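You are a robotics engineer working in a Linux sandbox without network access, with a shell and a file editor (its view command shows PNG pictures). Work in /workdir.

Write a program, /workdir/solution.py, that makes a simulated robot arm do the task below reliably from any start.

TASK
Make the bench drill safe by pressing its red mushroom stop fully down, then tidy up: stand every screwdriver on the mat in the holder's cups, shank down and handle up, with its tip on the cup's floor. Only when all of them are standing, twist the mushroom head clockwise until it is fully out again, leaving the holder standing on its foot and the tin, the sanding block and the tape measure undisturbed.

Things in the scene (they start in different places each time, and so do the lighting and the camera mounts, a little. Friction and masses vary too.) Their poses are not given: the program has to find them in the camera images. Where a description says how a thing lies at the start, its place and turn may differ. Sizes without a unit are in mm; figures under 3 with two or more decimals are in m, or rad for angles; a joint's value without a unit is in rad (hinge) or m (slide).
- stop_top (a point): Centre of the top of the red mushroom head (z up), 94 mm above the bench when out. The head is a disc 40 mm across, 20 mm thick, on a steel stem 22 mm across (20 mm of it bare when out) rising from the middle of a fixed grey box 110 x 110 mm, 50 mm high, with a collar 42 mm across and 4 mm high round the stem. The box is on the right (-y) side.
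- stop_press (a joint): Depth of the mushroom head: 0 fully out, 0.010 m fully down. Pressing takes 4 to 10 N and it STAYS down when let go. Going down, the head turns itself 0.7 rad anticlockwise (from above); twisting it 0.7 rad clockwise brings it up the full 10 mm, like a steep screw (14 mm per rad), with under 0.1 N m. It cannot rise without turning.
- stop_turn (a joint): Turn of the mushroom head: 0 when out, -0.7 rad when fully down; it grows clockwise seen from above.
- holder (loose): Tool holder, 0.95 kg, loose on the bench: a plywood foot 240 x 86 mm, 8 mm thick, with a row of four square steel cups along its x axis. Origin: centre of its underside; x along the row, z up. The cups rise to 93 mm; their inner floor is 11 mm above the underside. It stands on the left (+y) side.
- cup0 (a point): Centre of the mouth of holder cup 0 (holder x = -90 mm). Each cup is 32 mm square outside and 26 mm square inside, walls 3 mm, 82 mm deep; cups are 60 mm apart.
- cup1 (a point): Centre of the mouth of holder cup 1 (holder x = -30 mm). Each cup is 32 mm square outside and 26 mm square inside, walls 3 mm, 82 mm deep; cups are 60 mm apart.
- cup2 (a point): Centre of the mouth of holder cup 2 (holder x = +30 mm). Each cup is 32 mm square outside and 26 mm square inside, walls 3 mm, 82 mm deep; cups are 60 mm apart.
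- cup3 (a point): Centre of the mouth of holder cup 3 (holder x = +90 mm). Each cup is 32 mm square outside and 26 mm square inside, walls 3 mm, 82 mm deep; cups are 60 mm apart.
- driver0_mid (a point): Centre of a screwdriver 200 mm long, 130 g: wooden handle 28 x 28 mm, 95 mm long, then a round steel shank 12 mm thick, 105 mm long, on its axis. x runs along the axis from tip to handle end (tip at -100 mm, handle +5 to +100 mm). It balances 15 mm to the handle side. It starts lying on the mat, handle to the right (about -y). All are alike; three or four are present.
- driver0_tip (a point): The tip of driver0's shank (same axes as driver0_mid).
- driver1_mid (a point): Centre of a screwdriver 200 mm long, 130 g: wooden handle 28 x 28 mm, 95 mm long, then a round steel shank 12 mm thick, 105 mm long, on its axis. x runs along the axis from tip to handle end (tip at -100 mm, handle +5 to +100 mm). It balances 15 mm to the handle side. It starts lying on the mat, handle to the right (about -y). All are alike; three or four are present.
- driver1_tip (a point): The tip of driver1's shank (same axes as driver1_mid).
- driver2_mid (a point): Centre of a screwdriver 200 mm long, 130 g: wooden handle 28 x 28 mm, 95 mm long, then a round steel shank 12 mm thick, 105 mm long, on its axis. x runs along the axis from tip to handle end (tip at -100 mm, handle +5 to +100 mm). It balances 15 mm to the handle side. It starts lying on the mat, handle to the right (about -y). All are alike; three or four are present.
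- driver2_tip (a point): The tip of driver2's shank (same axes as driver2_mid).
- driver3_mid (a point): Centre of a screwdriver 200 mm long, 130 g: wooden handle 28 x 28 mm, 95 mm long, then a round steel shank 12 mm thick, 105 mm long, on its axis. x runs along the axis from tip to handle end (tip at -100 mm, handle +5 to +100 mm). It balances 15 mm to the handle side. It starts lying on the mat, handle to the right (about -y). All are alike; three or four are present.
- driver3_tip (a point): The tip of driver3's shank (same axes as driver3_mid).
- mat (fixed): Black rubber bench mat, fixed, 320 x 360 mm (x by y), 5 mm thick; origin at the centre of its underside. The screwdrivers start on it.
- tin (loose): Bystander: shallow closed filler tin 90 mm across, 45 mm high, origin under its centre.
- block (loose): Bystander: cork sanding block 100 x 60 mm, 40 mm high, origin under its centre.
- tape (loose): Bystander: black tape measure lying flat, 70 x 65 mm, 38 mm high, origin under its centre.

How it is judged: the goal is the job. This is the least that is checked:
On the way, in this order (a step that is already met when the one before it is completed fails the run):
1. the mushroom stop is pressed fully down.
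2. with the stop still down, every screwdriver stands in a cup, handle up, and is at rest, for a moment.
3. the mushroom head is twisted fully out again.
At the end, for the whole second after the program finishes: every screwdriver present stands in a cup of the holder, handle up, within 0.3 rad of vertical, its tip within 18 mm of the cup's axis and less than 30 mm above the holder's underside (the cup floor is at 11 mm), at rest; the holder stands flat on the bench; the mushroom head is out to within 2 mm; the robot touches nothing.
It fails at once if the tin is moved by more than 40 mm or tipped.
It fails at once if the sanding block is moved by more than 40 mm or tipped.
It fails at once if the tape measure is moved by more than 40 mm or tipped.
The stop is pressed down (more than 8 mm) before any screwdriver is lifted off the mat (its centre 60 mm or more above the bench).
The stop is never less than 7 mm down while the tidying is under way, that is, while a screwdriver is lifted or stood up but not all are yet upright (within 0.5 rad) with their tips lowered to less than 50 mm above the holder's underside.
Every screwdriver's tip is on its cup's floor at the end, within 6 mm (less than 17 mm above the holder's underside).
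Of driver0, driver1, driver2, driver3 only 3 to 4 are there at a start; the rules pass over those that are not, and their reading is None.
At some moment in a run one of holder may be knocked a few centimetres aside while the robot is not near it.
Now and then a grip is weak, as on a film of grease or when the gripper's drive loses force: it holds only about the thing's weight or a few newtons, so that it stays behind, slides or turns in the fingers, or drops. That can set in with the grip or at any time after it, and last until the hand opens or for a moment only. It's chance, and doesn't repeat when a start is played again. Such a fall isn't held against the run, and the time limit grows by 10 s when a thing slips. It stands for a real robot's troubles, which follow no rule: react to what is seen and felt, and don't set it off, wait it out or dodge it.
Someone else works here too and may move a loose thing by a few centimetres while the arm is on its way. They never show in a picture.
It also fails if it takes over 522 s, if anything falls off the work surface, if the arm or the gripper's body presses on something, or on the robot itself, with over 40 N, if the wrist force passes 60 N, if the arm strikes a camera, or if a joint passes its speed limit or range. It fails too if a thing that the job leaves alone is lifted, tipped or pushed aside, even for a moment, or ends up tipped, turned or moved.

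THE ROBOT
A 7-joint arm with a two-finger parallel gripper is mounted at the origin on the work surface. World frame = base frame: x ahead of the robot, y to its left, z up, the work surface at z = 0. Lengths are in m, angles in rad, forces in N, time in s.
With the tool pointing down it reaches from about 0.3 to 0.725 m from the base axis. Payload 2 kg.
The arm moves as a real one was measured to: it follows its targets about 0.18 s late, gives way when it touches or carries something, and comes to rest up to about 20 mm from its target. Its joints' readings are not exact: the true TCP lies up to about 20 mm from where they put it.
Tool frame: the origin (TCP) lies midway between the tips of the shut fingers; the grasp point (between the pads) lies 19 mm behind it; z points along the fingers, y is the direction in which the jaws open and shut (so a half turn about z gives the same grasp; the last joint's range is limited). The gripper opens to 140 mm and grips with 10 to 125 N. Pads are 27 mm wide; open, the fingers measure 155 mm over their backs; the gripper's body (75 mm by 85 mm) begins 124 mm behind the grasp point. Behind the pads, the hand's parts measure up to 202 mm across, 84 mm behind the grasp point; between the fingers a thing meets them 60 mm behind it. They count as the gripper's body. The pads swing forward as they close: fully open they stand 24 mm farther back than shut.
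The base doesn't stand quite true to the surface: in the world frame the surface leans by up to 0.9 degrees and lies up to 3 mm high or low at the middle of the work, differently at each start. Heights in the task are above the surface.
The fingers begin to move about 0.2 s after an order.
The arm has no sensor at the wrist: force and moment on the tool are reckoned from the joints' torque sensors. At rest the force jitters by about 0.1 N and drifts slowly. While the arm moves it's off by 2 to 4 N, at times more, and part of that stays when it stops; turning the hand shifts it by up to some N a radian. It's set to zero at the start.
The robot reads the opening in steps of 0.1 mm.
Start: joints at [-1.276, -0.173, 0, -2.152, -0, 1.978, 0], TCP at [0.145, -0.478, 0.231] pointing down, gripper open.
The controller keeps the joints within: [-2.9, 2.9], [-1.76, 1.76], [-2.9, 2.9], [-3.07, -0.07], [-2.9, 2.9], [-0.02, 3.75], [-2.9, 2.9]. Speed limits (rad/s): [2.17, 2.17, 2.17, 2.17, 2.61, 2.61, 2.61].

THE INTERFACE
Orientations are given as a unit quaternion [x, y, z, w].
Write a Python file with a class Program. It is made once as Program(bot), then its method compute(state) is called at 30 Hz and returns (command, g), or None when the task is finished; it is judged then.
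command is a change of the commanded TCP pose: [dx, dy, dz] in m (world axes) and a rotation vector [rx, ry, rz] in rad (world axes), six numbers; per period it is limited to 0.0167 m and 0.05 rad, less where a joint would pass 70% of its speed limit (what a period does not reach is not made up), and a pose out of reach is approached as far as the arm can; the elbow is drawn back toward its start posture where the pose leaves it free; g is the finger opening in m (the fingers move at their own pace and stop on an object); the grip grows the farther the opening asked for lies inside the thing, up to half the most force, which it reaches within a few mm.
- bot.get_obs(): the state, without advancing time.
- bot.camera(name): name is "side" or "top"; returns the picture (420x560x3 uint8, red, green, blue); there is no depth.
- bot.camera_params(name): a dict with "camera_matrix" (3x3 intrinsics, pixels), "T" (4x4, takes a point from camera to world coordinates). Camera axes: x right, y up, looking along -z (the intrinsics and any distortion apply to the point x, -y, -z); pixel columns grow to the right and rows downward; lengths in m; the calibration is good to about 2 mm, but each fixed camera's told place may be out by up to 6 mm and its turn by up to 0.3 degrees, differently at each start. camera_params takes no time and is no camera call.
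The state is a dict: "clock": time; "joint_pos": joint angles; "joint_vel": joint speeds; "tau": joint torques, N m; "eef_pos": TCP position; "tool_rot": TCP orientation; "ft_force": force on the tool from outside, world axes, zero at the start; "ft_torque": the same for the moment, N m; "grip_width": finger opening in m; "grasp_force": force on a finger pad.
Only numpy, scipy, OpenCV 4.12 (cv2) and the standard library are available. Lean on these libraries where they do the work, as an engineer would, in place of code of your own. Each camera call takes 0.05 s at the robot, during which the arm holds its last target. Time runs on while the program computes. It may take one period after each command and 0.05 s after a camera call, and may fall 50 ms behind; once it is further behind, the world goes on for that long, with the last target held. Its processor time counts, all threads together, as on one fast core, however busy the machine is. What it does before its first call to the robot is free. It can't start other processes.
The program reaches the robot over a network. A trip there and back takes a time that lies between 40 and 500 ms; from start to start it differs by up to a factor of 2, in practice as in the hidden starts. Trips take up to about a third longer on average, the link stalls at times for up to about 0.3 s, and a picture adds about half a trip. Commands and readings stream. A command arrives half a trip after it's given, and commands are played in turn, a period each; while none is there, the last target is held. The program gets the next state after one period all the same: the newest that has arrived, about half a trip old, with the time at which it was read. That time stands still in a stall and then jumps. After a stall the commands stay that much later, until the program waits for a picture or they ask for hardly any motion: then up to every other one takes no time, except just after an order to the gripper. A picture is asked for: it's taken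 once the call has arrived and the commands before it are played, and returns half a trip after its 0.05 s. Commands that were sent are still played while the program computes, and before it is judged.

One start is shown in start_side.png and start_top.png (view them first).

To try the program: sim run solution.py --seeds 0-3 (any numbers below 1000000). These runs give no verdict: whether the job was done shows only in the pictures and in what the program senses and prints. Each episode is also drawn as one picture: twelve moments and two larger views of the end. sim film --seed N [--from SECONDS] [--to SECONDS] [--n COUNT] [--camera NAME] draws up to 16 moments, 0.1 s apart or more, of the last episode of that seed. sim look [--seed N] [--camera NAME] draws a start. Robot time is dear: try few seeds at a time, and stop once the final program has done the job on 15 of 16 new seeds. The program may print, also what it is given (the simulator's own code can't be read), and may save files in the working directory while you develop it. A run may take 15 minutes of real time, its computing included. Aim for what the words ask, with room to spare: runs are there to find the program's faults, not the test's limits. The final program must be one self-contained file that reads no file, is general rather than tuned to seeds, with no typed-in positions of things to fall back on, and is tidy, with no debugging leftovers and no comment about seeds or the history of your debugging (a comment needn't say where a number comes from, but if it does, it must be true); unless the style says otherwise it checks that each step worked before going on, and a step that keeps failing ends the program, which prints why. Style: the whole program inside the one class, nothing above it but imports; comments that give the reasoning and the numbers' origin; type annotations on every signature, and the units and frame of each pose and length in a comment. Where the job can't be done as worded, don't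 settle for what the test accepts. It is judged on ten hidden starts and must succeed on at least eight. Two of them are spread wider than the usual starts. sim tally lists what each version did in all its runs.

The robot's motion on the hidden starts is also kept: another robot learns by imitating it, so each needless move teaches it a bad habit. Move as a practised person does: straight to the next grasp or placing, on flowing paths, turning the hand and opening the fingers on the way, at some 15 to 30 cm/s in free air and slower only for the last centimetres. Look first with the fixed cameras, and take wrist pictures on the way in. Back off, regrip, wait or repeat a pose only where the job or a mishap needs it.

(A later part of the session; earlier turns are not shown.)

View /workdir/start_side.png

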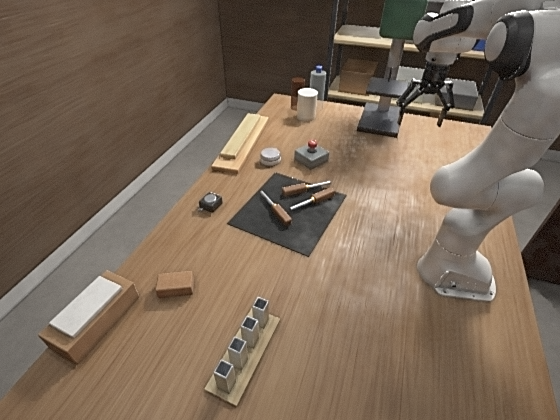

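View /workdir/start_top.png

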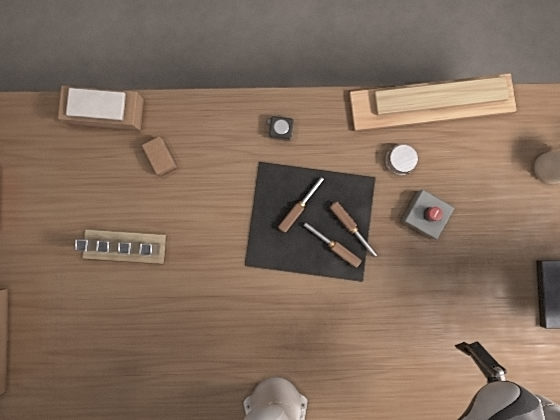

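```bash
cd /workdir; mkdir -p src; cat > src/a_head.py <<'E'
import itertools
from collections import deque
from collections.abc import Callable, Generator, Sequence
from typing import Any, NamedTuple

import cv2
import numpy as np
from scipy.spatial.transform import Rotation


class Program:
    """Presses the stop, stands the screwdrivers in the holder, and twists the stop out again.

    Neither the joint readings nor the camera mounts are good enough for a 12 mm shank in a 26 mm
    cup. So one Kalman filter holds their errors together with the poses of the things, and every
    look fits the outlines of the hand and of the things to both pictures. The arm looks from just
    short of each grasp and each cup, which also shows what has been moved or has slipped.

    Lengths are in m, angles in rad, forces in N, times in s. A pose is a 4x4 matrix from the
    thing's own frame to the world frame unless a comment says otherwise. Every action is a
    generator that yields one command per period.
    """

    class Failure(Exception):
        """A step that keeps failing; it ends the program."""

    class View(NamedTuple):
        name: str
        image: np.ndarray  # float RGB
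        matrix: np.ndarray  # intrinsics, pixels
        mount: np.ndarray  # camera to world, as told
        joints: np.ndarray  # readings when the picture was taken, rad
        opening: float  # of the fingers, m

    class Shape(NamedTuple):
        """Convex parts whose joint outline is sought in the pictures."""
        parts: list[np.ndarray]  # corner points, m, in the body's frame
        colour: np.ndarray  # RGB weights that score higher inside the outline than outside
        covers: list[np.ndarray]  # convex parts that may hide the outline, m, world frame

    class Edges(NamedTuple):
        """Outline points of one body, matched to edges in one picture."""
        body: str
        view: "Program.View"
        points: np.ndarray  # m, in the body's frame
        normals: np.ndarray  # outward, in the picture
        found: np.ndarray  # pixels

    Action = Generator[np.ndarray, None, Any]

    # The arm: the Franka Panda's modified DH table, which reproduces the reported TCP pose.
    LINK_A = (0.0, 0.0, 0.0, 0.0825, -0.0825, 0.0, 0.088)  # m
    LINK_D = (0.333, 0.0, 0.316, 0.0, 0.384, 0.0, 0.0)  # m
    LINK_TWIST = np.pi / 2 * np.array([0, -1, 1, 1, -1, 1, 1])  # rad
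    TOOL_LENGTH = 0.35087  # m, from the last joint's frame to the TCP
    FLANGE = 0.107  # m, from the last joint's frame to the flange
    POSTURE = np.array([-1.276, -0.173, 0.0, -2.152, 0.0, 1.978, 0.0])  # rad, the start
    PERIOD = 1 / 30  # s

    # Fitted to recorded motion: the controller's pull on the elbow (per period), its springs at
    # the joints (N m/rad) and at the flange (N/m, N m/rad), and the joints' friction (N m).
    POSTURE_PULL = np.array([0.0, 0.008, 0.018, 0.012, 0.008, 0.02, 0.0])
    JOINT_SPRING = np.array([40.0, 30.0, 50.0, 25.0, 35.0, 25.0, 10.0])
    FLANGE_SPRING = np.array([400.0, 400.0, 400.0, 15.0, 15.0, 15.0])
    FRICTION = np.array([1.0, 1.3, 0.9, 1.1, 0.7, 0.85, 0.42])

    # The things, from the task; heights in m above the bench.
    MAT_TOP = 0.005
    HEAD_TOP = 0.094
    HEAD_TRAVEL = 0.010
    HEAD_TURN = 0.7  # rad
    CUP_X = (-0.09, -0.03, 0.03, 0.09)  # m, holder frame
    CUP_MOUTH = 0.093
    CUP_FLOOR = 0.011
    HANDLE = 0.028  # m, thickness
    TIP = np.array([-0.1, 0.0, 0.0])  # m, screwdriver frame
    UP = np.array([0.0, 0.0, 1.0])

    # The filter's state. Things on the bench are (x, y, yaw) in the bench's frame.
    SLOT = {
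        "joints": slice(0, 7),  # true angle minus reading, rad
        "top": slice(7, 13),  # mount error: shift (m) and rotation vector (rad), world axes
        "side": slice(13, 19),
        "bench": slice(19, 22),  # height (m) and lean about world x and y (rad)
        "slack": slice(22, 25),  # TCP error that joint offsets do not explain, m, world axes
        "mat": slice(25, 28),
        "stop": slice(28, 31),
        "depth": slice(31, 32),  # of the mushroom head, m
        "holder": slice(32, 35),
        "held": slice(35, 38),  # pinch point along and across the screwdriver (m), its pitch (rad)
        "driver0": slice(38, 41),
        "driver1": slice(41, 44),
        "driver2": slice(44, 47),
        "driver3": slice(47, 50),
    }
    PINCH = np.array([0.0, 0.0, -0.015])  # m, tool frame: about the middle of the pads' contact

    # RGB weights that set a thing off from the brown bench or the black mat.
    DARK = np.array([-0.33, -0.33, -0.33], np.float32)
    BLUE = np.array([0.0, 0.0, 0.8], np.float32)  # steel
    WARM = np.array([1.0, 0.0, -0.7], np.float32)  # handle on the mat
    GREY = np.array([-0.8, 0.0, 1.0], np.float32)  # stop box
    RED = np.array([1.0, -1.0, 0.0], np.float32)  # mushroom head
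    PLYWOOD = np.array([-1.5, 2.4, -0.4], np.float32)  # holder foot
    BRASS = np.array([0.0, 1.0, -1.0], np.float32)  # ferrule between handle and shank

E
cat > src/c_geom.py <<'E'
    # ------------------------------------------------------------------ geometry

    @staticmethod
    def rigid(turn: Any, shift: Any) -> np.ndarray:
        """Pose(s) from rotation vector(s) in rad and shift(s) in m."""
        turn, shift = np.broadcast_arrays(np.asarray(turn, float), np.asarray(shift, float))
        pose = np.zeros(turn.shape[:-1] + (4, 4))
        matrices = Rotation.from_rotvec(turn.reshape(-1, 3).copy()).as_matrix()
        pose[..., :3, :3] = matrices.reshape(turn.shape[:-1] + (3, 3))
        pose[..., :3, 3] = shift
        pose[..., 3, 3] = 1.0
        return pose

    @staticmethod
    def place(pose: np.ndarray, points: np.ndarray) -> np.ndarray:
        """Point(s) in m, taken from a pose's own frame to its parent frame."""
        if points.ndim == 1:
            return pose[..., :3, :3] @ points + pose[..., :3, 3]
        return points @ np.swapaxes(pose[..., :3, :3], -1, -2) + pose[..., None, :3, 3]

    @staticmethod
    def between(start: np.ndarray, end: np.ndarray) -> np.ndarray:
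        """Shift (m) and rotation vector (rad), in world axes, from one pose to another."""
        turn = end[..., :3, :3] @ np.swapaxes(start[..., :3, :3], -1, -2)
        vector = Rotation.from_matrix(turn.reshape(-1, 3, 3)).as_rotvec()
        return np.concatenate([end[..., :3, 3] - start[..., :3, 3],
                               vector.reshape(turn.shape[:-1])], axis=-1)

    def moved(self, pose: np.ndarray, shift: Any, turn: Any = (0.0, 0.0, 0.0)) -> np.ndarray:
        """A pose shifted (m) and turned about its own origin (rad), both in world axes."""
        result = self.rigid(turn, 0.0) @ pose
        result[..., :3, 3] = pose[..., :3, 3] + shift
        return result

    @staticmethod
    def box(centre: Any, size: Any) -> np.ndarray:
        """Corners of a box, m."""
        return np.array(list(itertools.product((-0.5, 0.5), repeat=3))) * size + centre

    @staticmethod
    def cylinder(radius: float, start: float, end: float, axis: int) -> np.ndarray:
        """Rim points of a cylinder along a coordinate axis, m."""
        angles = np.linspace(0, 2 * np.pi, 16, endpoint=False)
        rims = [(h, radius * np.cos(a), radius * np.sin(a)) for h in (start, end) for a in angles]
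        return np.roll(rims, axis, axis=1)

    def links(self, q: np.ndarray) -> np.ndarray:
        """Poses of the seven joints' frames and of the tool, for joint angles (..., 7)."""
        cos, sin = np.cos(q), np.sin(q)
        twist_cos, twist_sin = np.cos(self.LINK_TWIST), np.sin(self.LINK_TWIST)
        frames = np.zeros(q.shape[:-1] + (8, 4, 4))
        step = frames[..., :7, :, :]
        step[..., 0, 0], step[..., 0, 1], step[..., 0, 3] = cos, -sin, self.LINK_A
        step[..., 1, 0], step[..., 1, 1] = sin * twist_cos, cos * twist_cos
        step[..., 2, 0], step[..., 2, 1] = sin * twist_sin, cos * twist_sin
        step[..., 1, 2], step[..., 1, 3] = -twist_sin, -twist_sin * self.LINK_D
        step[..., 2, 2], step[..., 2, 3] = twist_cos, twist_cos * self.LINK_D
        step[..., 3, 3] = 1.0
        frames[..., 7, :, :] = np.eye(4)
        frames[..., 7, 2, 3] = self.TOOL_LENGTH
        for i in range(1, 8):
            frames[..., i, :, :] = frames[..., i - 1, :, :] @ frames[..., i, :, :]
        return frames

    def tool(self, q: np.ndarray) -> np.ndarray:
        """Pose of the tool for joint angles."""
        return self.links(q)[..., 7, :, :]

    @staticmethod
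    def jacobian(frames: np.ndarray, point: np.ndarray) -> np.ndarray:
        """6x7 Jacobian, world axes, of a point (m, world) that moves with the tool."""
        axes = frames[..., :7, :3, 2]
        swing = np.cross(axes, point[..., None, :] - frames[..., :7, :3, 3])
        return np.swapaxes(np.concatenate([swing, axes], axis=-1), -1, -2)

    def hand_parts(self, opening: float) -> list[np.ndarray]:
        """The gripper as convex parts (m, tool frame): a Robotiq 2F-140's linkage and body."""
        def bar(a: np.ndarray, b: np.ndarray, width: float, thickness: float) -> np.ndarray:
            across = np.array([b[1] - a[1], a[0] - b[0]]) / np.linalg.norm(b - a) * thickness / 2
            return np.array([[x, *(end + side * across)] for x in (-width / 2, width / 2)
                             for end in (a, b) for side in (-1, 1)])

        # Each finger is a parallelogram with 100 mm links; its points are (y, z).
        swing = np.arcsin((opening / 2 - 0.0037) / 0.1)
        along, out = np.array([np.sin(swing), np.cos(swing)]), np.array([np.cos(swing), -np.sin(swing)])
        inner, outer = np.array([0.0127, -0.179]), np.array([0.0306, -0.1855])
        pad_root = np.array([opening / 2 + 0.00375, inner[1] + 0.1 * along[1]])
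        finger = [bar(pad_root, pad_root + [0.0, 0.079], 0.027, 0.0075),
                  bar(inner, inner + 0.105 * along, 0.035, 0.010),
                  bar(outer + 0.03 * along + 0.022 * out, outer + 0.104 * along, 0.027, 0.012),
                  bar(inner + 0.1 * along, outer + 0.1 * along, 0.027, 0.012)]
        body = [self.cylinder(0.0375, -0.24, -0.185, 2), self.box((0, 0, -0.17), (0.04, 0.07, 0.04))]
        return finger + [part * [1, -1, 1] for part in finger] + body

    def arm_balls(self, q: np.ndarray) -> tuple[np.ndarray, np.ndarray]:
        """Centres (m, world) and radii (m) of balls that cover the arm up to the flange."""
        layout = [(0, (0, 0, -0.27), 0.13), (0, (0, 0, -0.13), 0.10), (0, (0, 0, 0), 0.125),
                  (2, (0, 0, -0.2), 0.09), (2, (0, 0, -0.1), 0.085), (2, (0.02, 0, -0.03), 0.085),
                  (3, (0, 0, 0), 0.115), (4, (0, 0, -0.28), 0.085), (4, (0, 0.02, -0.21), 0.08),
                  (4, (0, 0.06, -0.14), 0.065), (4, (0, 0.075, -0.07), 0.06),
                  (4, (0, 0.06, 0), 0.075), (5, (0, 0, 0), 0.07), (6, (0, 0, -0.03), 0.07),
                  (6, (0, 0, 0.03), 0.062), (6, (0.015, 0.015, 0.08), 0.066)]
        index, centres, radii = zip(*layout)
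        frames = self.links(q)[..., list(index), :, :]
        turned = (frames[..., :3, :3] @ np.array(centres, float)[..., None])[..., 0]
        return turned + frames[..., :3, 3], np.array(radii)

    def hand_balls(self, q: np.ndarray, opening: float) -> tuple[np.ndarray, np.ndarray]:
        """Centres (m, world) and radii (m) of balls that cover the gripper."""
        half = opening / 2
        finger = [(x, half + 0.002, z, 0.007) for x in (-0.008, 0.008) for z in (-0.008, -0.026, -0.044)]
        finger += [(0, half + 0.012, -0.075, 0.022), (0, half / 2 + 0.026, -0.11, 0.025),
                   (0, 0.043, -0.15, 0.03)]
        balls = np.array(finger + [(x, -y, z, r) for x, y, z, r in finger]
                         + [(0, 0, -0.18, 0.042), (0, 0, -0.225, 0.045)])
        return self.place(self.tool(q), balls[:, :3]), balls[:, 3]

    @staticmethod
    def hidden(points: np.ndarray, eye: np.ndarray, centres: np.ndarray,
               radii: np.ndarray) -> np.ndarray:
        """Which points (m, world) lie on a line of sight from the eye that passes through a ball."""
        rays = points - eye
        rays = rays / np.linalg.norm(rays, axis=-1, keepdims=True)
        along = rays @ np.swapaxes(centres - eye, -1, -2)
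        beside = np.sum((centres - eye) ** 2, axis=-1)[..., None, :] - along ** 2
        return np.any(beside < radii ** 2, axis=-1)

E
cat > src/d_filter.py <<'E'
    # ------------------------------------------------------------------ the filter

    def reset(self, slot: str, value: Any, sigma: Any) -> None:
        """Forget what is known about one slot of the state and start from a new guess."""
        where = self.SLOT[slot]
        self.x[where] = value
        self.cov[where, :] = self.cov[:, where] = 0.0
        self.cov[where, where] = np.diag(np.broadcast_to(sigma, self.x[where].shape) ** 2)

    def in_hand(self, held: np.ndarray) -> np.ndarray:
        """Pose of the held screwdriver in the tool frame, for value(s) of the 'held' slot."""
        pitched = self.rigid(held[..., 2:] * [0, 1, 0], self.PINCH)
        return pitched @ self.rigid(0.0, -held[..., [0, 0, 1]] * [1, 0, 1])

    def pose(self, body: str, x: np.ndarray | None = None,
             joints: np.ndarray | None = None) -> np.ndarray:
        """Pose of a body, by default for the present estimate and the newest joint readings."""
        x = self.x if x is None else x
        if body in ("hand", "held"):
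            joints = self.state["joint_pos"] if joints is None else joints
            hand = self.tool(joints + x[..., self.SLOT["joints"]])
            hand[..., :3, 3] += x[..., self.SLOT["slack"]]
            return hand if body == "hand" else hand @ self.in_hand(x[..., self.SLOT["held"]])
        # The bench's frame is the world's, leaning about a point in the middle of the reach.
        middle = np.array([0.5, 0.0, 0.0])
        lean = x[..., self.SLOT["bench"]]
        bench = self.rigid(lean[..., [1, 2, 2]] * [1, 1, 0], middle + lean[..., :1] * self.UP)
        bench[..., :3, 3] -= bench[..., :3, :3] @ middle
        if body == "bench":
            return bench
        flat = x[..., self.SLOT["stop" if body == "head" else body]]
        height = self.rest.get(body, 0.0)
        if body == "head":
            height = self.HEAD_TOP - x[..., self.SLOT["depth"]]
        return bench @ self.rigid(flat * self.UP, flat * [1, 1, 0] + height * self.UP)

    def eye(self, view: View, x: np.ndarray | None = None) -> np.ndarray:
        """Pose of a camera, corrected for its mount's error."""
        error = (self.x if x is None else x)[..., self.SLOT[view.name]]
        return self.moved(view.mount, error[..., :3], error[..., 3:])

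    def project(self, view: View, points: np.ndarray, x: np.ndarray | None = None) -> np.ndarray:
        """Pixels (column, row) of points (m, world)."""
        local = self.place(np.linalg.inv(self.eye(view, x)), points)
        rays = (local * [1, -1, -1]) @ view.matrix.T
        return rays[..., :2] / rays[..., 2:]

    def linearise(self, function: Callable[[np.ndarray], np.ndarray]) -> tuple[np.ndarray, np.ndarray]:
        """Value and Jacobian, at the present estimate, of a function of a batch of states."""
        values = function(self.x + np.vstack([np.zeros_like(self.x), 1e-5 * np.eye(len(self.x))]))
        return values[0], np.moveaxis(values[1:] - values[0], 0, -1) / 1e-5

    def fuse(self, matches: list[Edges], prior: np.ndarray, information: np.ndarray) -> np.ndarray:
        """Move the estimate to the robust best fit of edges and prior; return its covariance."""
        start, rows, misses, weights = self.x.copy(), [], [], []
        for edges in matches:
            def miss(x: np.ndarray, e: Program.Edges = edges) -> np.ndarray:
                world = self.place(self.pose(e.body, x, e.view.joints), e.points)
                return np.sum((self.project(e.view, world, x) - e.found) * e.normals, axis=-1)

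            value, slope = self.linearise(miss)
            rows.append(slope)
            misses.append(value)
            # Neighbouring points share their errors, so a body counts as some 25 points at most.
            weights.append(np.full(len(value), 1 / (0.5 ** 2 * max(1.0, len(value) / 25))))
        if not matches:
            return np.linalg.inv(information)
        rows, misses, weights = np.vstack(rows), np.concatenate(misses), np.concatenate(weights)
        trust = weights
        for scale in (2.0, 1.0, 0.7, 0.7, 0.7):  # pixels; Cauchy weights shed the wrong edges
            hessian = information + rows.T @ (trust[:, None] * rows)
            step = np.linalg.solve(hessian, information @ (prior - start) - rows.T @ (trust * misses))
            trust = weights / (1 + ((misses + rows @ step) / scale) ** 2)
        self.x = start + step
        return np.linalg.inv(hessian)

    def refine(self, views: list[View], bodies: list[str]) -> None:
        """Update the filter with the outlines of some bodies."""
        prior, information = self.x.copy(), np.linalg.inv(self.cov)
        for wide in (True, False, False):
            matches = [self.match(body, view, wide) for body in bodies for view in views]
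            self.cov = self.fuse([edges for edges in matches if edges], prior, information)

E
cat > src/e_edges.py <<'E'
    # ------------------------------------------------------------------ outlines

    def shapes(self, body: str, opening: float) -> list[Shape]:
        """What a body looks like."""
        # A standing screwdriver may lean, so its cover widens upward.
        holder = self.pose("holder")
        standing = [self.place(holder, np.vstack([self.box((self.CUP_X[i], 0, 0.09), (0.04, 0.04, 0)),
                                                  self.box((self.CUP_X[i], 0, 0.215), (0.09, 0.09, 0))]))
                    for i in self.filled]
        # The handle's wood begins behind a brass ferrule.
        handle = self.box((0.0555, 0, 0), (0.089, self.HANDLE, self.HANDLE))
        shank = self.cylinder(0.006, -0.1, -0.002, 0)
        carried = [self.place(self.pose("held"), part) for part in (handle, shank)] if self.holding else []
        cups = [self.place(holder, self.box((x, 0, 0.05), (0.034, 0.034, 0.088))) for x in self.CUP_X]
        if body == "hand":
            return [self.Shape(self.hand_parts(opening), self.DARK, carried[:1])]
        if body == "mat":
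            return [self.Shape([self.box((0, 0, 0.0025), (0.32, 0.36, 0.005))], self.DARK,
                               standing + cups + carried)]
        if body == "stop":
            head = self.place(self.pose("head"), self.cylinder(0.022, -0.04, 0.002, 2))
            return [self.Shape([self.box((0, 0, 0.025), (0.11, 0.11, 0.05))], self.GREY, [head])]
        if body == "head":
            return [self.Shape([self.cylinder(0.02, -0.02, 0.0, 2)], self.RED, [])]
        if body == "holder":
            mouths = [self.box((x, 0, self.CUP_MOUTH), (0.026, 0.026, 0)) for x in self.CUP_X]
            foot = self.box((0, 0, 0.004), (0.24, 0.086, 0.008))
            return [self.Shape([foot], self.PLYWOOD, standing + cups + carried),
                    self.Shape(mouths, self.DARK, standing + carried)]
        ferrule = self.place(self.pose(body), self.cylinder(0.012, -0.003, 0.012, 0))
        if body == "held":
            return [self.Shape([shank], self.GREY, [ferrule] + carried[:1])]
        covers = standing + cups + carried + [ferrule]
        return [self.Shape([handle], self.WARM, covers),
                self.Shape([shank], self.BLUE, covers + [self.place(self.pose(body), handle)])]

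    def outline(self, body: str, view: View) -> tuple[np.ndarray, ...]:
        """Visible outline points (m, body frame) with their pixels, normals and colour weights."""
        def hull(world: np.ndarray) -> tuple[np.ndarray, ...]:
            pixels = self.place(camera, world) * [1, -1, -1] @ view.matrix.T
            pixels = pixels[:, :2] / pixels[:, 2:]
            order = cv2.convexHull(pixels.astype(np.float32), returnPoints=False)[:, 0]
            sides = pixels[np.roll(order, -1)] - pixels[order]
            lengths = np.maximum(np.linalg.norm(sides, axis=1), 1e-6)
            return order, pixels[order], sides[:, ::-1] * [1, -1] / lengths[:, None], lengths

        eye, pose = self.eye(view), self.pose(body, joints=view.joints)
        camera, pieces = np.linalg.inv(eye), []
        for shape in self.shapes(body, view.opening):
            hulls = [hull(self.place(pose, part)) for part in shape.parts]
            points, normals = [], []
            for part, (order, _, outward, lengths) in zip(shape.parts, hulls):
                marks = np.concatenate([[0.0], np.cumsum(lengths)])
                stations = np.arange(0.7, marks[-1], 1.5)  # pixels along the outline
                ring = part[np.append(order, order[0])]
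                points.append(np.column_stack([np.interp(stations, marks, c) for c in ring.T]))
                normals.append(outward[np.searchsorted(marks, stations) - 1])
            points, normals = np.vstack(points), np.vstack(normals)
            pixels = self.project(view, self.place(pose, points))
            free = np.ones(len(points), bool)
            for _, corners, outward, _ in hulls + [hull(cover) for cover in shape.covers]:
                beyond = (pixels + 1.5 * normals) @ outward.T - np.sum(corners * outward, axis=1)
                free &= beyond.max(axis=1) > 0.5
            pieces.append([a[free] for a in (points, pixels, normals, np.tile(shape.colour, (len(free), 1)))])
        points, pixels, normals, colours = (np.vstack(a) for a in zip(*pieces))
        q, world = view.joints + self.x[self.SLOT["joints"]], self.place(pose, points)
        seen = np.all((pixels > 4) & (pixels < np.array(view.image.shape[1::-1]) - 5), axis=1)
        seen &= ~self.hidden(world, eye[:3, 3], *self.arm_balls(q))
        if body != "hand":
            centres, radii = self.hand_balls(q, view.opening)
            seen &= ~self.hidden(world, eye[:3, 3], centres, radii + 0.006)
        return points[seen], pixels[seen], normals[seen], colours[seen]

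    @staticmethod
    def sample(image: np.ndarray, pixels: np.ndarray) -> np.ndarray:
        """Interpolated values of an image at a two-dimensional array of pixels."""
        return cv2.remap(image, pixels.astype(np.float32), None, cv2.INTER_LINEAR,
                         borderMode=cv2.BORDER_REPLICATE)

    def contrast(self, view: View, pixels: np.ndarray, normals: np.ndarray,
                 colours: np.ndarray) -> np.ndarray:
        """Drop of the weighted colour from inside to outside, at pixels (point, trial, 2)."""
        step = 0.75 * normals[:, None]
        drop = self.sample(view.image, pixels - step) - self.sample(view.image, pixels + step)
        return (drop @ colours[:, :, None])[..., 0]

    def match(self, body: str, view: View, wide: bool) -> Edges | None:
        """Find a body's outline in a picture, or None if too little of it shows."""
        points, pixels, normals, colours = self.outline(body, view)
        if len(points) < 10:
            return None
        if wide:
            # Slide the outline as a whole first, as far as the filter is unsure of it.
            centre = points.mean(axis=0, keepdims=True)
            _, slope = self.linearise(lambda x: self.project(
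                view, self.place(self.pose(body, x, view.joints), centre), x)[:, 0])
            spread = slope @ self.cov @ slope.T + 0.7 ** 2 * np.eye(2)
            shifts = np.mgrid[-14:15, -14:15].reshape(2, -1).T
            distance = np.sum(shifts @ np.linalg.inv(spread) * shifts, axis=1)
            shifts, distance = shifts[distance < 16], distance[distance < 16]
            score = np.tanh(self.contrast(view, pixels[:, None] + shifts, normals, colours) / 25)
            pixels = pixels + shifts[np.argmax(score.mean(axis=0) - 0.005 * distance)]
        reach = 2.5 if wide else 1.75  # pixels
        offsets = np.arange(-reach, reach + 0.1, 0.25)
        drops = self.contrast(view, pixels[:, None] + offsets[:, None] * normals[:, None], normals, colours)
        best, peak = drops.argmax(axis=1), drops.max(axis=1)
        good = (peak > 10) & (best > 0) & (best < len(offsets) - 1)  # well above the pixel noise
        if good.sum() < max(8, 0.3 * len(points)):
            return None
        crest = np.maximum(drops[good] - 0.7 * peak[good, None], 0.0)
        offset = crest @ offsets / crest.sum(axis=1)
        return self.Edges(body, view, points[good], normals[good],
                          pixels[good] + offset[:, None] * normals[good])

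E
cat > src/f_search.py <<'E'
    # ------------------------------------------------------------------ searching the bench

    def clear_of_robot(self, view: View) -> np.ndarray:
        """An image that is 1 where the picture shows the scene and 0 where it shows the robot."""
        q, eye = view.joints + self.x[self.SLOT["joints"]], self.eye(view)
        mask = np.ones(view.image.shape[:2], np.float32)
        for centres, radii in (self.arm_balls(q), self.hand_balls(q, view.opening)):
            depths = (eye[:3, 3] - centres) @ eye[:3, 2]
            for pixel, radius, depth in zip(self.project(view, centres), radii, depths):
                if depth > radius:
                    size = view.matrix[0, 0] * radius / depth
                    cv2.circle(mask, np.int32(pixel.round()).tolist(), int(size) + 1, 0.0, -1)
        return mask

    def plan_view(self, view: View, image: np.ndarray, flat: Any, height: float, half: float,
                  cell: float) -> np.ndarray:
        """An image resampled on a level square round flat = (x, y, yaw), bench frame.

        Columns run along the yaw and rows across it. Height, half side and cell size are in m.
        """
        count = round(half / cell)
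        corners = np.array([[-1, -1, 0], [1, -1, 0], [1, 1, 0], [-1, 1, 0]]) * count
        square = self.pose("bench") @ self.rigid(flat[2] * self.UP, (flat[0], flat[1], height))
        warp = cv2.getPerspectiveTransform(np.float32(corners[:, :2] + count),
                                           np.float32(self.project(view, self.place(square, corners * cell))))
        return cv2.warpPerspective(image, warp, (2 * count + 1,) * 2,
                                   flags=cv2.INTER_LINEAR | cv2.WARP_INVERSE_MAP)

    @staticmethod
    def patches(plan: np.ndarray, cell: float, size: tuple[float, float],
                offsets: Sequence[tuple[float, float]]) -> np.ndarray:
        """For each cell of a plan view, the means over rectangles at some offsets from it (m)."""
        mean = cv2.blur(plan, [2 * int(side / cell / 2) + 1 for side in size])
        return np.array([np.roll(mean, (-round(y / cell), -round(x / cell)), (0, 1)) for x, y in offsets])

    def sweep(self, score: Callable[[np.ndarray, float], np.ndarray], centre: Any, reach: float,
              overhang: float, yaws: np.ndarray, count: int = 1) -> list[tuple[float, np.ndarray]]:
        """The best scores and their (x, y, yaw), bench frame, within reach (m) of a centre.

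        score(flat, half) gives a plan view of scores; overhang (m) is the template's radius.
        """
        peaks = []
        for yaw in yaws:
            plan = score(np.array([*centre[:2], yaw]), reach + overhang)
            middle = len(plan) // 2
            cell = (reach + overhang) / middle
            inside = cv2.circle(np.zeros(plan.shape, np.uint8), (middle, middle), round(reach / cell), 1, -1)
            for _ in range(count):
                _, value, _, at = cv2.minMaxLoc(plan, inside)
                cv2.circle(inside, at, round(0.025 / cell), 0, -1)
                offset = complex(at[0] - middle, at[1] - middle) * cell * np.exp(1j * yaw)
                peaks.append((value, np.array([centre[0] + offset.real, centre[1] + offset.imag, yaw])))
        return sorted(peaks, key=lambda peak: -peak[0])

    def find_mat(self, top: View) -> None:
        """The mat is the largest dark patch on the bench, set off on all four sides."""
        dark = np.float32(top.image.max(axis=2) < 85) * np.float32(top.image @ self.WARM < 30)

        def score(flat: np.ndarray, half: float) -> np.ndarray:
            plan = self.plan_view(top, dark, flat, self.MAT_TOP, half, 0.005)
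            inside, around = (self.patches(plan, 0.005, (0.32 + rim, 0.36 + rim), [(0, 0)])[0]
                              for rim in (0.0, 0.06))
            return 3 * inside - 2.5 * around

        value, flat = self.sweep(score, self.WORK, 0.3, 0.22, np.arange(0, np.pi, 0.06))[0]
        if value < 0.3:
            raise self.Failure("the mat is not to be seen")
        self.reset("mat", flat, (0.008, 0.008, 0.04))

    def find_stop(self, top: View) -> None:
        """The stop is a red disc above a grey square."""
        red, grey = top.image @ self.RED, np.clip(top.image @ self.GREY, -20, 20)

        def score(flat: np.ndarray, half: float) -> np.ndarray:
            head = self.plan_view(top, red, flat, self.HEAD_TOP, half, 0.004)
            case = self.plan_view(top, grey, flat, 0.05, half, 0.004)
            rim = self.patches(head, 0.004, (0.012, 0.012), [(0.034, 0), (-0.034, 0), (0, 0.034), (0, -0.034)])
            corners = self.patches(case, 0.004, (0.02, 0.02), list(itertools.product((-0.044, 0.044), repeat=2)))
            return self.patches(head, 0.004, (0.03, 0.03), [(0, 0)])[0] - rim.max(axis=0) + corners.mean(axis=0)

        _, rough = self.sweep(score, self.WORK, 0.65, 0.06, np.zeros(1))[0]
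        value, flat = self.sweep(score, rough, 0.02, 0.06, np.arange(0, np.pi / 2, 0.06))[0]
        if value < 40:
            raise self.Failure("the stop is not to be seen")
        self.reset("stop", flat, (0.006, 0.006, 0.1))

    def find_holder(self, views: list[View], centre: Any, reach: float, yaws: np.ndarray) -> float:
        """Look for the plywood foot and the empty cups' dark mouths; return how well they fit."""
        layers = []
        for view in views:
            clear, smooth = self.clear_of_robot(view), cv2.GaussianBlur(view.image, (0, 0), 0.8)
            # Ratios of the colours, which shadows leave alone.
            ratios = smooth / (smooth.sum(axis=2, keepdims=True) + 30)
            plywood = np.clip(((ratios @ self.PLYWOOD) - 0.1) / 0.04, -1, 1)
            mouth = np.clip((95 - smooth[..., 0]) / 20, 0, 1) * np.clip(ratios @ self.GREY / 0.04, 0, 1)
            layers.append((view, plywood * np.clip((smooth[..., 0] - 60) / 20, 0, 1) * clear, mouth * clear))
        empty = [(x, 0.0) for i, x in enumerate(self.CUP_X) if i not in self.filled]

        def score(flat: np.ndarray, half: float) -> np.ndarray:
            foot = sum(self.plan_view(v, image, flat, 0.008, half, 0.004) for v, image, _ in layers)
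            mouths = sum(self.plan_view(v, image, flat, self.CUP_MOUTH, half, 0.004) for v, _, image in layers)
            inside, around = (self.patches(foot, 0.004, (0.24 + rim, 0.086 + rim), [(0, 0)])[0]
                              for rim in (0.0, 0.024))
            total = 2.0 * inside - 2.0 * around
            if empty:
                dark, rims = (self.patches(mouths, 0.004, (side, side), empty) for side in (0.022, 0.044))
                total += 0.25 * np.sum(dark - rims, axis=0)
            return total / len(views)

        value, flat = self.sweep(score, centre, reach, 0.14, yaws)[0]
        self.reset("holder", flat, (0.006, 0.006, 0.05))
        return value

    def find_drivers(self, view: View, centre: Any, reach: float, yaws: np.ndarray,
                     count: int) -> list[tuple[float, np.ndarray]]:
        """Scores and (x, y, yaw), bench frame, of up to count lying screwdrivers, best first.

        All three must show in line: the shank as a bright streak, the ferrule, the wooden handle.
        """
        clear = self.clear_of_robot(view)
        layers = cv2.merge([view.image @ colour * clear for colour in (self.BLUE, self.BRASS, self.WARM)])
        cell = 0.003

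        def score(flat: np.ndarray, half: float) -> np.ndarray:
            steel, brass, wood = cv2.split(self.plan_view(view, layers, flat, 0.019, half, cell))
            middle, left, right = self.patches(steel, cell, (0.027, 0.009), [(0, 0), (0, 0.012), (0, -0.012)])
            streak = np.clip(middle - np.maximum(left, right), -30, 30) / 30
            shank = self.patches(streak, cell, (0, 0), [(x, 0) for x in (-0.084, -0.054, -0.024, -0.12)])
            ferrule, before = self.patches(brass, cell, (0.009, 0.009), [(0.006, 0), (-0.018, 0)])
            handle = self.patches(wood, cell, (0.033, 0.015), [(0.033, 0), (0.075, 0)]).min(axis=0)
            return (np.minimum(shank[:3].mean(axis=0) - 0.3 * np.maximum(shank[3], 0), handle / 60 - 0.2)
                    * np.clip((ferrule - before) / 50, 0, 1.2))

        found: list[tuple[float, np.ndarray]] = []
        for value, flat in self.sweep(score, centre, reach, 0.135, yaws, count):
            if value > 0.0 and len(found) < count and all(np.linalg.norm(flat[:2] - f[:2]) > 0.025 for _, f in found):
                found.append((value, flat))
        return found

E
cat > vt.py <<'E'
import pickle,time,sys,numpy as np,cv2
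src=''.join(open(f'src/{f}.py').read() for f in ('a_head','c_geom','d_filter','e_edges','f_search'))
exec(src);cv2.setNumThreads(1)
np.set_printoptions(precision=3,suppress=True,linewidth=170)
def mk():
    P=Program();P.x=np.zeros(50);P.cov=np.eye(50);P.filled=[];P.holding=False;P.rest={f'driver{i}':.019 for i in range(4)};P.WORK=(.5,0)
    P.reset('joints',0,.012);P.reset('bench',0,(.002,.008,.008));P.reset('slack',0,.001);P.reset('depth',0,.0003)
    for c in ('top','side'):P.reset(c,0,[.0035]*3+[.003]*3)
    return P
def views(P,d):
    P.state=d['st']
    return [P.View(c,d[c].astype(np.float32),d[c+'_p']['camera_matrix'],d[c+'_p']['T'],d['st']['joint_pos'],d['st']['grip_width']) for c in ('top','side')]
def draw(P,v,bodies,c,size=(140,110),Z=4):
    u=P.project(v,np.array([c]))[0];M=np.array([[Z,0,Z*(size[0]/2-u[0])],[0,Z,Z*(size[1]/2-u[1])]])
    im=cv2.warpAffine(np.uint8(v.image[:,:,::-1]),M,(size[0]*Z,size[1]*Z),flags=cv2.INTER_CUBIC)
    for b in bodies:
        for p in P.outline(b,v)[1]: cv2.circle(im,np.int32((p*Z+M[:,2]).round()).tolist(),1,(0,255,0),-1)
    return im
def survey(P,V,pr=True):
    t=time.process_time();P.find_mat(V[0]);P.find_stop(V[0]);t1=time.process_time()
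    h=P.find_holder(V,(.4,.3),.4,np.arange(0,np.pi,.08));t2=time.process_time()
    D=P.find_drivers(V[0],P.x[P.SLOT['mat']],.22,np.arange(0,2*np.pi,.07),6);t3=time.process_time()
    sc=np.array([d[0] for d in D]);D=[d for d in D if d[0]>.3][:4]
    for i,(s,f) in enumerate(D):P.reset(f'driver{i}',f,(.005,.005,.05))
    B=['mat','stop','head','holder']+[f'driver{i}' for i in range(len(D))]
    x0=P.x.copy();P.refine(V,B);P.refine(V,['hand']);t4=time.process_time()
    if pr:print('h',round(h,2),'d',sc,'t',np.diff([t,t1,t2,t3,t4]),'hold',P.x[32:35],(P.x-x0)[32:35],'stop',P.x[28:30])
    return B
if __name__=='__main__':
  ims=[]
  for s in range(12):
    P=mk();V=views(P,pickle.load(open(f'data/s{s}.pkl','rb')));B=survey(P,V)
    o=''
    for b in B+['hand']:
      for v in V:
        e=P.match(b,v,False)
        if e is None:o+=f' {b}:None';continue
        r=np.sum((e.found-P.project(v,P.place(P.pose(b),e.points)))*e.normals,1);o+=f' {b[:4]} {len(r)}/{r.mean():.2f}/{r.std():.2f}'
    print('   ',o);print('   ',P.x[:22]*1000)
    if s in(0,1,7):ims.append(np.hstack([draw(P,V[0],B,(.5,.03,0),(340,170),3),draw(P,V[1],B,(.48,.12,0),(230,255),2)]))
  cv2.imwrite('a.png',np.vstack(ims))
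E
OMP_NUM_THREADS=1 OPENBLAS_NUM_THREADS=1 python3 vt.py
```

View /workdir/a.png

```text
h 1.08 d [0.499 0.492 0.488 0.448 0.106 0.097] t [0.199 0.485 0.458 0.547] hold [0.425 0.4   2.964] [ 0.002 -0.002  0.004] stop [ 0.494 -0.306]
     mat 301/0.12/0.24 mat 236/0.15/0.27 stop 76/-0.49/0.36 stop 21/-0.05/0.10 head 29/-0.53/0.27 head 12/-0.46/0.46 hold 203/-0.09/0.33 hold 221/-0.29/0.33 driv 94/-0.59/0.38 driv 67/-0.49/0.35 driv 94/-0.36/0.38 driv 61/-0.34/0.25 driv 92/-0.45/0.41 driv 60/-0.52/0.29 driv 94/-0.47/0.36 driv 63/-0.45/0.28 hand 56/-0.01/0.45 hand 155/-0.11/0.73
    [ 1.604 22.403  0.04  -2.435 11.742 -3.553  1.619  0.38   2.544 -1.666 -2.205  1.05   1.868 -0.11   5.295  6.464 -0.236 -2.249 -2.558 -1.26  11.514 -0.91 ]
h 0.95 d [0.591 0.589 0.584 0.298 0.268 0.173] t [0.265 0.822 0.684 0.487] hold [0.435 0.27  0.41 ] [-0.001  0.003  0.01 ] stop [ 0.602 -0.265]
     mat 305/0.13/0.19 mat 193/-0.04/0.26 stop 98/-0.56/0.29 stop 53/-0.61/0.43 head 32/-0.43/0.22 head 23/-0.36/0.29 hold 247/0.03/0.51 hold 193/-0.33/0.51 driv 94/-0.36/0.36 driv 65/-0.36/0.31 driv 94/-0.26/0.25 driv 65/-0.35/0.28 driv 93/-0.42/0.32 driv 67/-0.37/0.28 hand 64/-0.06/0.57 hand 157/-0.24/0.75
    [ 0.666 20.51  -0.968 -8.965 11.704 -2.903  1.404 -0.179 -0.307  5.508 -1.672 -0.933 -1.271 -2.284  8.457  3.915  2.106  0.426  0.247 -2.418  1.259 15.757]
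h 1.03 d [0.52  0.52  0.502 0.494 0.323 0.167] t [0.22  0.738 0.534 0.592] hold [0.454 0.432 2.855] [-0.002  0.002 -0.025] stop [ 0.486 -0.337]
     mat 306/0.11/0.22 mat 237/0.03/0.21 stop 79/-0.43/0.42 stop 23/0.08/0.46 head 28/-0.46/0.29 head 12/-0.63/0.27 hold 201/-0.03/0.37 hold 229/-0.22/0.28 driv 95/-0.38/0.29 driv 67/-0.26/0.22 driv 95/-0.32/0.33 driv 58/-0.57/0.51 driv 95/-0.34/0.30 driv 71/-0.28/0.25 driv 88/-0.35/0.29 driv 64/-0.44/0.22 hand 56/0.02/0.51 hand 161/-0.05/0.74
    [ 2.74  19.05   1.561 -3.015 10.386 -2.983  2.78  -0.181  2.571  1.232 -2.2    0.414 -1.664 -2.029  2.702  4.554 -0.204  1.517 -0.795 -1.582 11.325 -9.687]
h 0.94 d [0.499 0.493 0.492 0.473 0.216 0.193] t [0.282 0.751 0.767 0.629] hold [0.527 0.325 2.44 ] [ 0.001 -0.     0.04 ] stop [ 0.34  -0.401]
     mat 300/0.11/0.17 mat 206/0.07/0.20 stop 76/-0.20/0.25 stop 21/-0.04/0.37 head 26/-0.38/0.36 head 11/-0.68/0.30 hold 233/-0.04/0.26 hold 225/-0.27/0.27 driv 93/-0.46/0.41 driv 38/-0.37/0.26 driv 93/-0.68/0.42 driv 47/-0.44/0.38 driv 93/-0.52/0.36 driv 57/-0.44/0.31 driv 93/-0.58/0.33 driv 50/-0.46/0.34 hand 52/0.11/0.51 hand 162/-0.21/0.75
    [  1.979  14.269   1.253   3.326   5.279  -8.231   0.347   0.298   2.241   1.188   0.121   0.448  -2.813  -3.094   2.265   3.369  -0.613   1.459  -0.082  -1.988  -0.386
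 -12.982]
h 0.97 d [0.542 0.492 0.444 0.113 0.094 0.085] t [0.271 0.762 0.749 0.428] hold [0.423 0.425 1.153] [-0.001  0.003  0.033] stop [ 0.457 -0.282]
     mat 299/0.03/0.14 mat 240/0.09/0.22 stop 74/-0.38/0.36 stop 34/-0.45/0.50 head 30/-0.43/0.37 head 15/-0.12/0.33 hold 233/-0.14/0.33 hold 232/-0.18/0.28 driv 94/-0.34/0.42 driv 69/-0.61/0.25 driv 93/-0.10/0.26 driv 66/-0.37/0.42 driv 87/-0.26/0.40 driv 71/-0.47/0.33 hand 50/-0.04/0.41 hand 170/-0.29/0.74
    [ 1.809 22.696  0.56  -2.323  8.62  -2.934  0.065 -0.432  0.986  4.843 -1.294 -0.142  1.58  -0.943  5.493  3.661 -0.733  0.703 -2.869 -2.426 12.306 -1.395]
h 1.15 d [0.55  0.54  0.516 0.502 0.157 0.133] t [0.164 0.482 0.535 0.341] hold [0.473 0.303 0.559] [-0.    -0.    -0.001] stop [ 0.427 -0.418]
     mat 300/0.03/0.21 mat 199/-0.00/0.30 stop 52/-0.08/0.23 stop:None head 24/-0.35/0.33 head 11/-0.63/0.29 hold 232/0.00/0.32 hold 198/-0.35/0.42 driv 93/-0.57/0.44 driv 47/-0.53/0.38 driv 86/-0.64/0.48 driv 36/-0.46/0.28 driv 94/-0.37/0.36 driv 55/-0.51/0.38 driv 94/-0.45/0.39 driv 49/-0.51/0.33 hand 60/0.01/0.56 hand 166/-0.13/0.76
    [ 1.121 20.527 -0.402 -9.205  9.214 -4.355 -0.987  0.865  0.631  1.361 -0.954  0.266  0.155 -2.596  6.981  4.858  1.083 -0.951 -1.694 -1.462 -0.978  9.601]
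h 0.74 d [0.494 0.468 0.462 0.198 0.156 0.115] t [0.186 0.765 0.759 0.567] hold [0.485 0.392 2.101] [-0.    -0.001  0.021] stop [ 0.493 -0.37 ]
     mat 299/0.23/0.26 mat 213/0.03/0.26 stop 73/-0.15/0.21 stop 27/-0.09/0.54 head 27/-0.41/0.36 head 16/-0.49/0.45 hold 241/-0.17/0.30 hold 246/-0.19/0.34 driv 94/-0.48/0.33 driv 54/-0.36/0.49 driv 93/-0.67/0.39 driv 68/-0.36/0.26 driv 95/-0.57/0.40 driv 60/-0.25/0.25 hand 61/-0.08/0.46 hand 156/-0.28/0.78
    [-0.437 24.119 -1.361 -3.344 12.839 -2.196  8.953 -1.068  2.641  1.569 -1.315 -0.973 -2.588 -1.13  -0.401 -0.123  0.755  1.807  0.75   0.01   0.358  4.343]
h 1.02 d [0.548 0.533 0.441 0.371 0.131 0.1  ] t [0.312 0.529 0.463 0.409] hold [0.433 0.413 1.46 ] [ 0.002 -0.004  0.02 ] stop [ 0.613 -0.362]
     mat 302/0.17/0.28 mat 203/0.03/0.29 stop 74/-0.32/0.42 stop 24/-0.45/0.39 head 26/-0.35/0.33 head 18/-0.65/0.30 hold 236/-0.08/0.33 hold 253/-0.17/0.21 driv 93/-0.39/0.48 driv 67/-0.49/0.39 driv 95/-0.48/0.37 driv 61/-0.43/0.42 driv 82/-0.58/0.44 driv 52/-0.48/0.29 driv 43/-0.72/0.39 driv 40/-0.41/0.45 hand 75/-0.03/0.61 hand 180/-0.31/0.75
    [ 6.236 20.14   4.738 -6.582 11.351 -4.682  0.034 -1.008 -0.052  0.674  0.157  0.722  2.022  0.26   6.223  8.983 -2.983 -2.383 -2.033 -2.753 -6.325  6.996]
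h 0.92 d [0.503 0.498 0.468 0.46  0.255 0.232] t [0.195 0.702 0.694 0.562] hold [0.417 0.317 0.804] [ 0.    -0.     0.004] stop [ 0.598 -0.319]
     mat 303/0.08/0.20 mat 219/0.09/0.20 stop 54/-0.19/0.27 stop 20/0.02/0.28 head 33/-0.53/0.34 head 10/-0.73/0.31 hold 234/-0.07/0.25 hold 200/-0.32/0.34 driv 93/-0.45/0.35 driv 52/-0.61/0.36 driv 76/-0.42/0.41 driv 46/-0.41/0.38 driv 94/-0.48/0.27 driv 50/-0.58/0.35 driv 85/-0.51/0.49 driv 48/-0.46/0.39 hand 57/-0.03/0.39 hand 156/-0.14/0.74
    [ 2.029 18.488  0.297 -1.585 13.299 -5.996  2.512  0.023  1.997  1.399 -0.543  0.205 -1.694 -3.24   3.662  3.285 -0.85   1.861 -0.844 -1.521  9.481 -6.021]
h 0.85 d [0.506 0.497 0.467 0.461 0.208 0.125] t [0.234 0.617 0.682 0.576] hold [0.474 0.371 3.05 ] [0.002 0.002 0.01 ] stop [ 0.501 -0.434]
     mat 299/0.09/0.19 mat 224/0.16/0.21 stop 64/-0.41/0.61 stop 25/-0.39/0.66 head 29/-0.50/0.41 head:None hold 239/-0.05/0.35 hold 205/-0.30/0.34 driv 93/-0.25/0.31 driv 44/-0.49/0.57 driv 92/-0.50/0.53 driv 41/-0.40/0.44 driv 93/-0.27/0.28 driv 45/-0.61/0.59 driv 92/-0.48/0.32 driv 46/-0.55/0.48 hand 53/-0.05/0.44 hand 141/-0.14/0.73
    [ 0.96  18.531 -0.251  2.052  7.667 -3.457 -0.147 -1.085  1.755 -1.249 -1.726 -0.781 -0.777  0.237  5.6    3.68   2.272 -0.149 -0.038 -0.802 -1.175  6.713]
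h 0.66 d [0.626 0.574 0.567 0.541 0.247 0.207] t [0.245 0.629 0.566 0.34 ] hold [0.477 0.363 0.485] [-0.002 -0.001  0.005] stop [ 0.416 -0.481]
     mat 302/0.05/0.17 mat 221/0.15/0.31 stop 50/-0.09/0.10 stop:None head 23/-0.12/0.36 head:None hold 233/0.01/0.37 hold 211/-0.33/0.41 driv 92/-0.54/0.52 driv 42/-0.33/0.33 driv 93/-0.44/0.38 driv 53/-0.59/0.45 driv 86/-0.58/0.54 driv 50/-0.58/0.44 driv 94/-0.38/0.39 driv 40/-0.53/0.40 hand 57/-0.11/0.48 hand 157/-0.22/0.72
    [ 2.19  15.445  0.015 -7.922 13.403 -9.974 -0.625 -0.38   2.488  0.161 -1.559 -1.324 -1.386 -2.76   1.811  3.715 -0.075  1.949 -1.509 -1.262  8.365  8.559]
h 0.65 d [0.566 0.536 0.493 0.486 0.321 0.223] t [0.174 0.455 0.509 0.372] hold [0.364 0.372 1.426] [-0.001  0.003 -0.014] stop [ 0.478 -0.441]
     mat 298/0.07/0.17 mat 226/0.04/0.24 stop 64/-0.33/0.33 stop 20/0.03/0.34 head 28/-0.48/0.32 head 10/-0.76/0.21 hold 234/-0.18/0.27 hold 265/-0.21/0.22 driv 92/-0.23/0.32 driv 62/-0.30/0.21 driv 93/-0.37/0.25 driv 61/-0.32/0.27 driv 92/-0.39/0.32 driv 55/-0.44/0.38 driv 92/-0.24/0.25 driv 62/-0.36/0.27 hand 58/-0.06/0.52 hand 165/-0.15/0.73
    [-0.317 13.658 -2.364 -3.642  9.355 -6.676 -3.714  1.4    1.674  4.737 -1.677 -0.57  -0.773 -6.544  2.666  3.937  1.426  3.955 -4.068 -2.856 -4.012 -5.583]
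```

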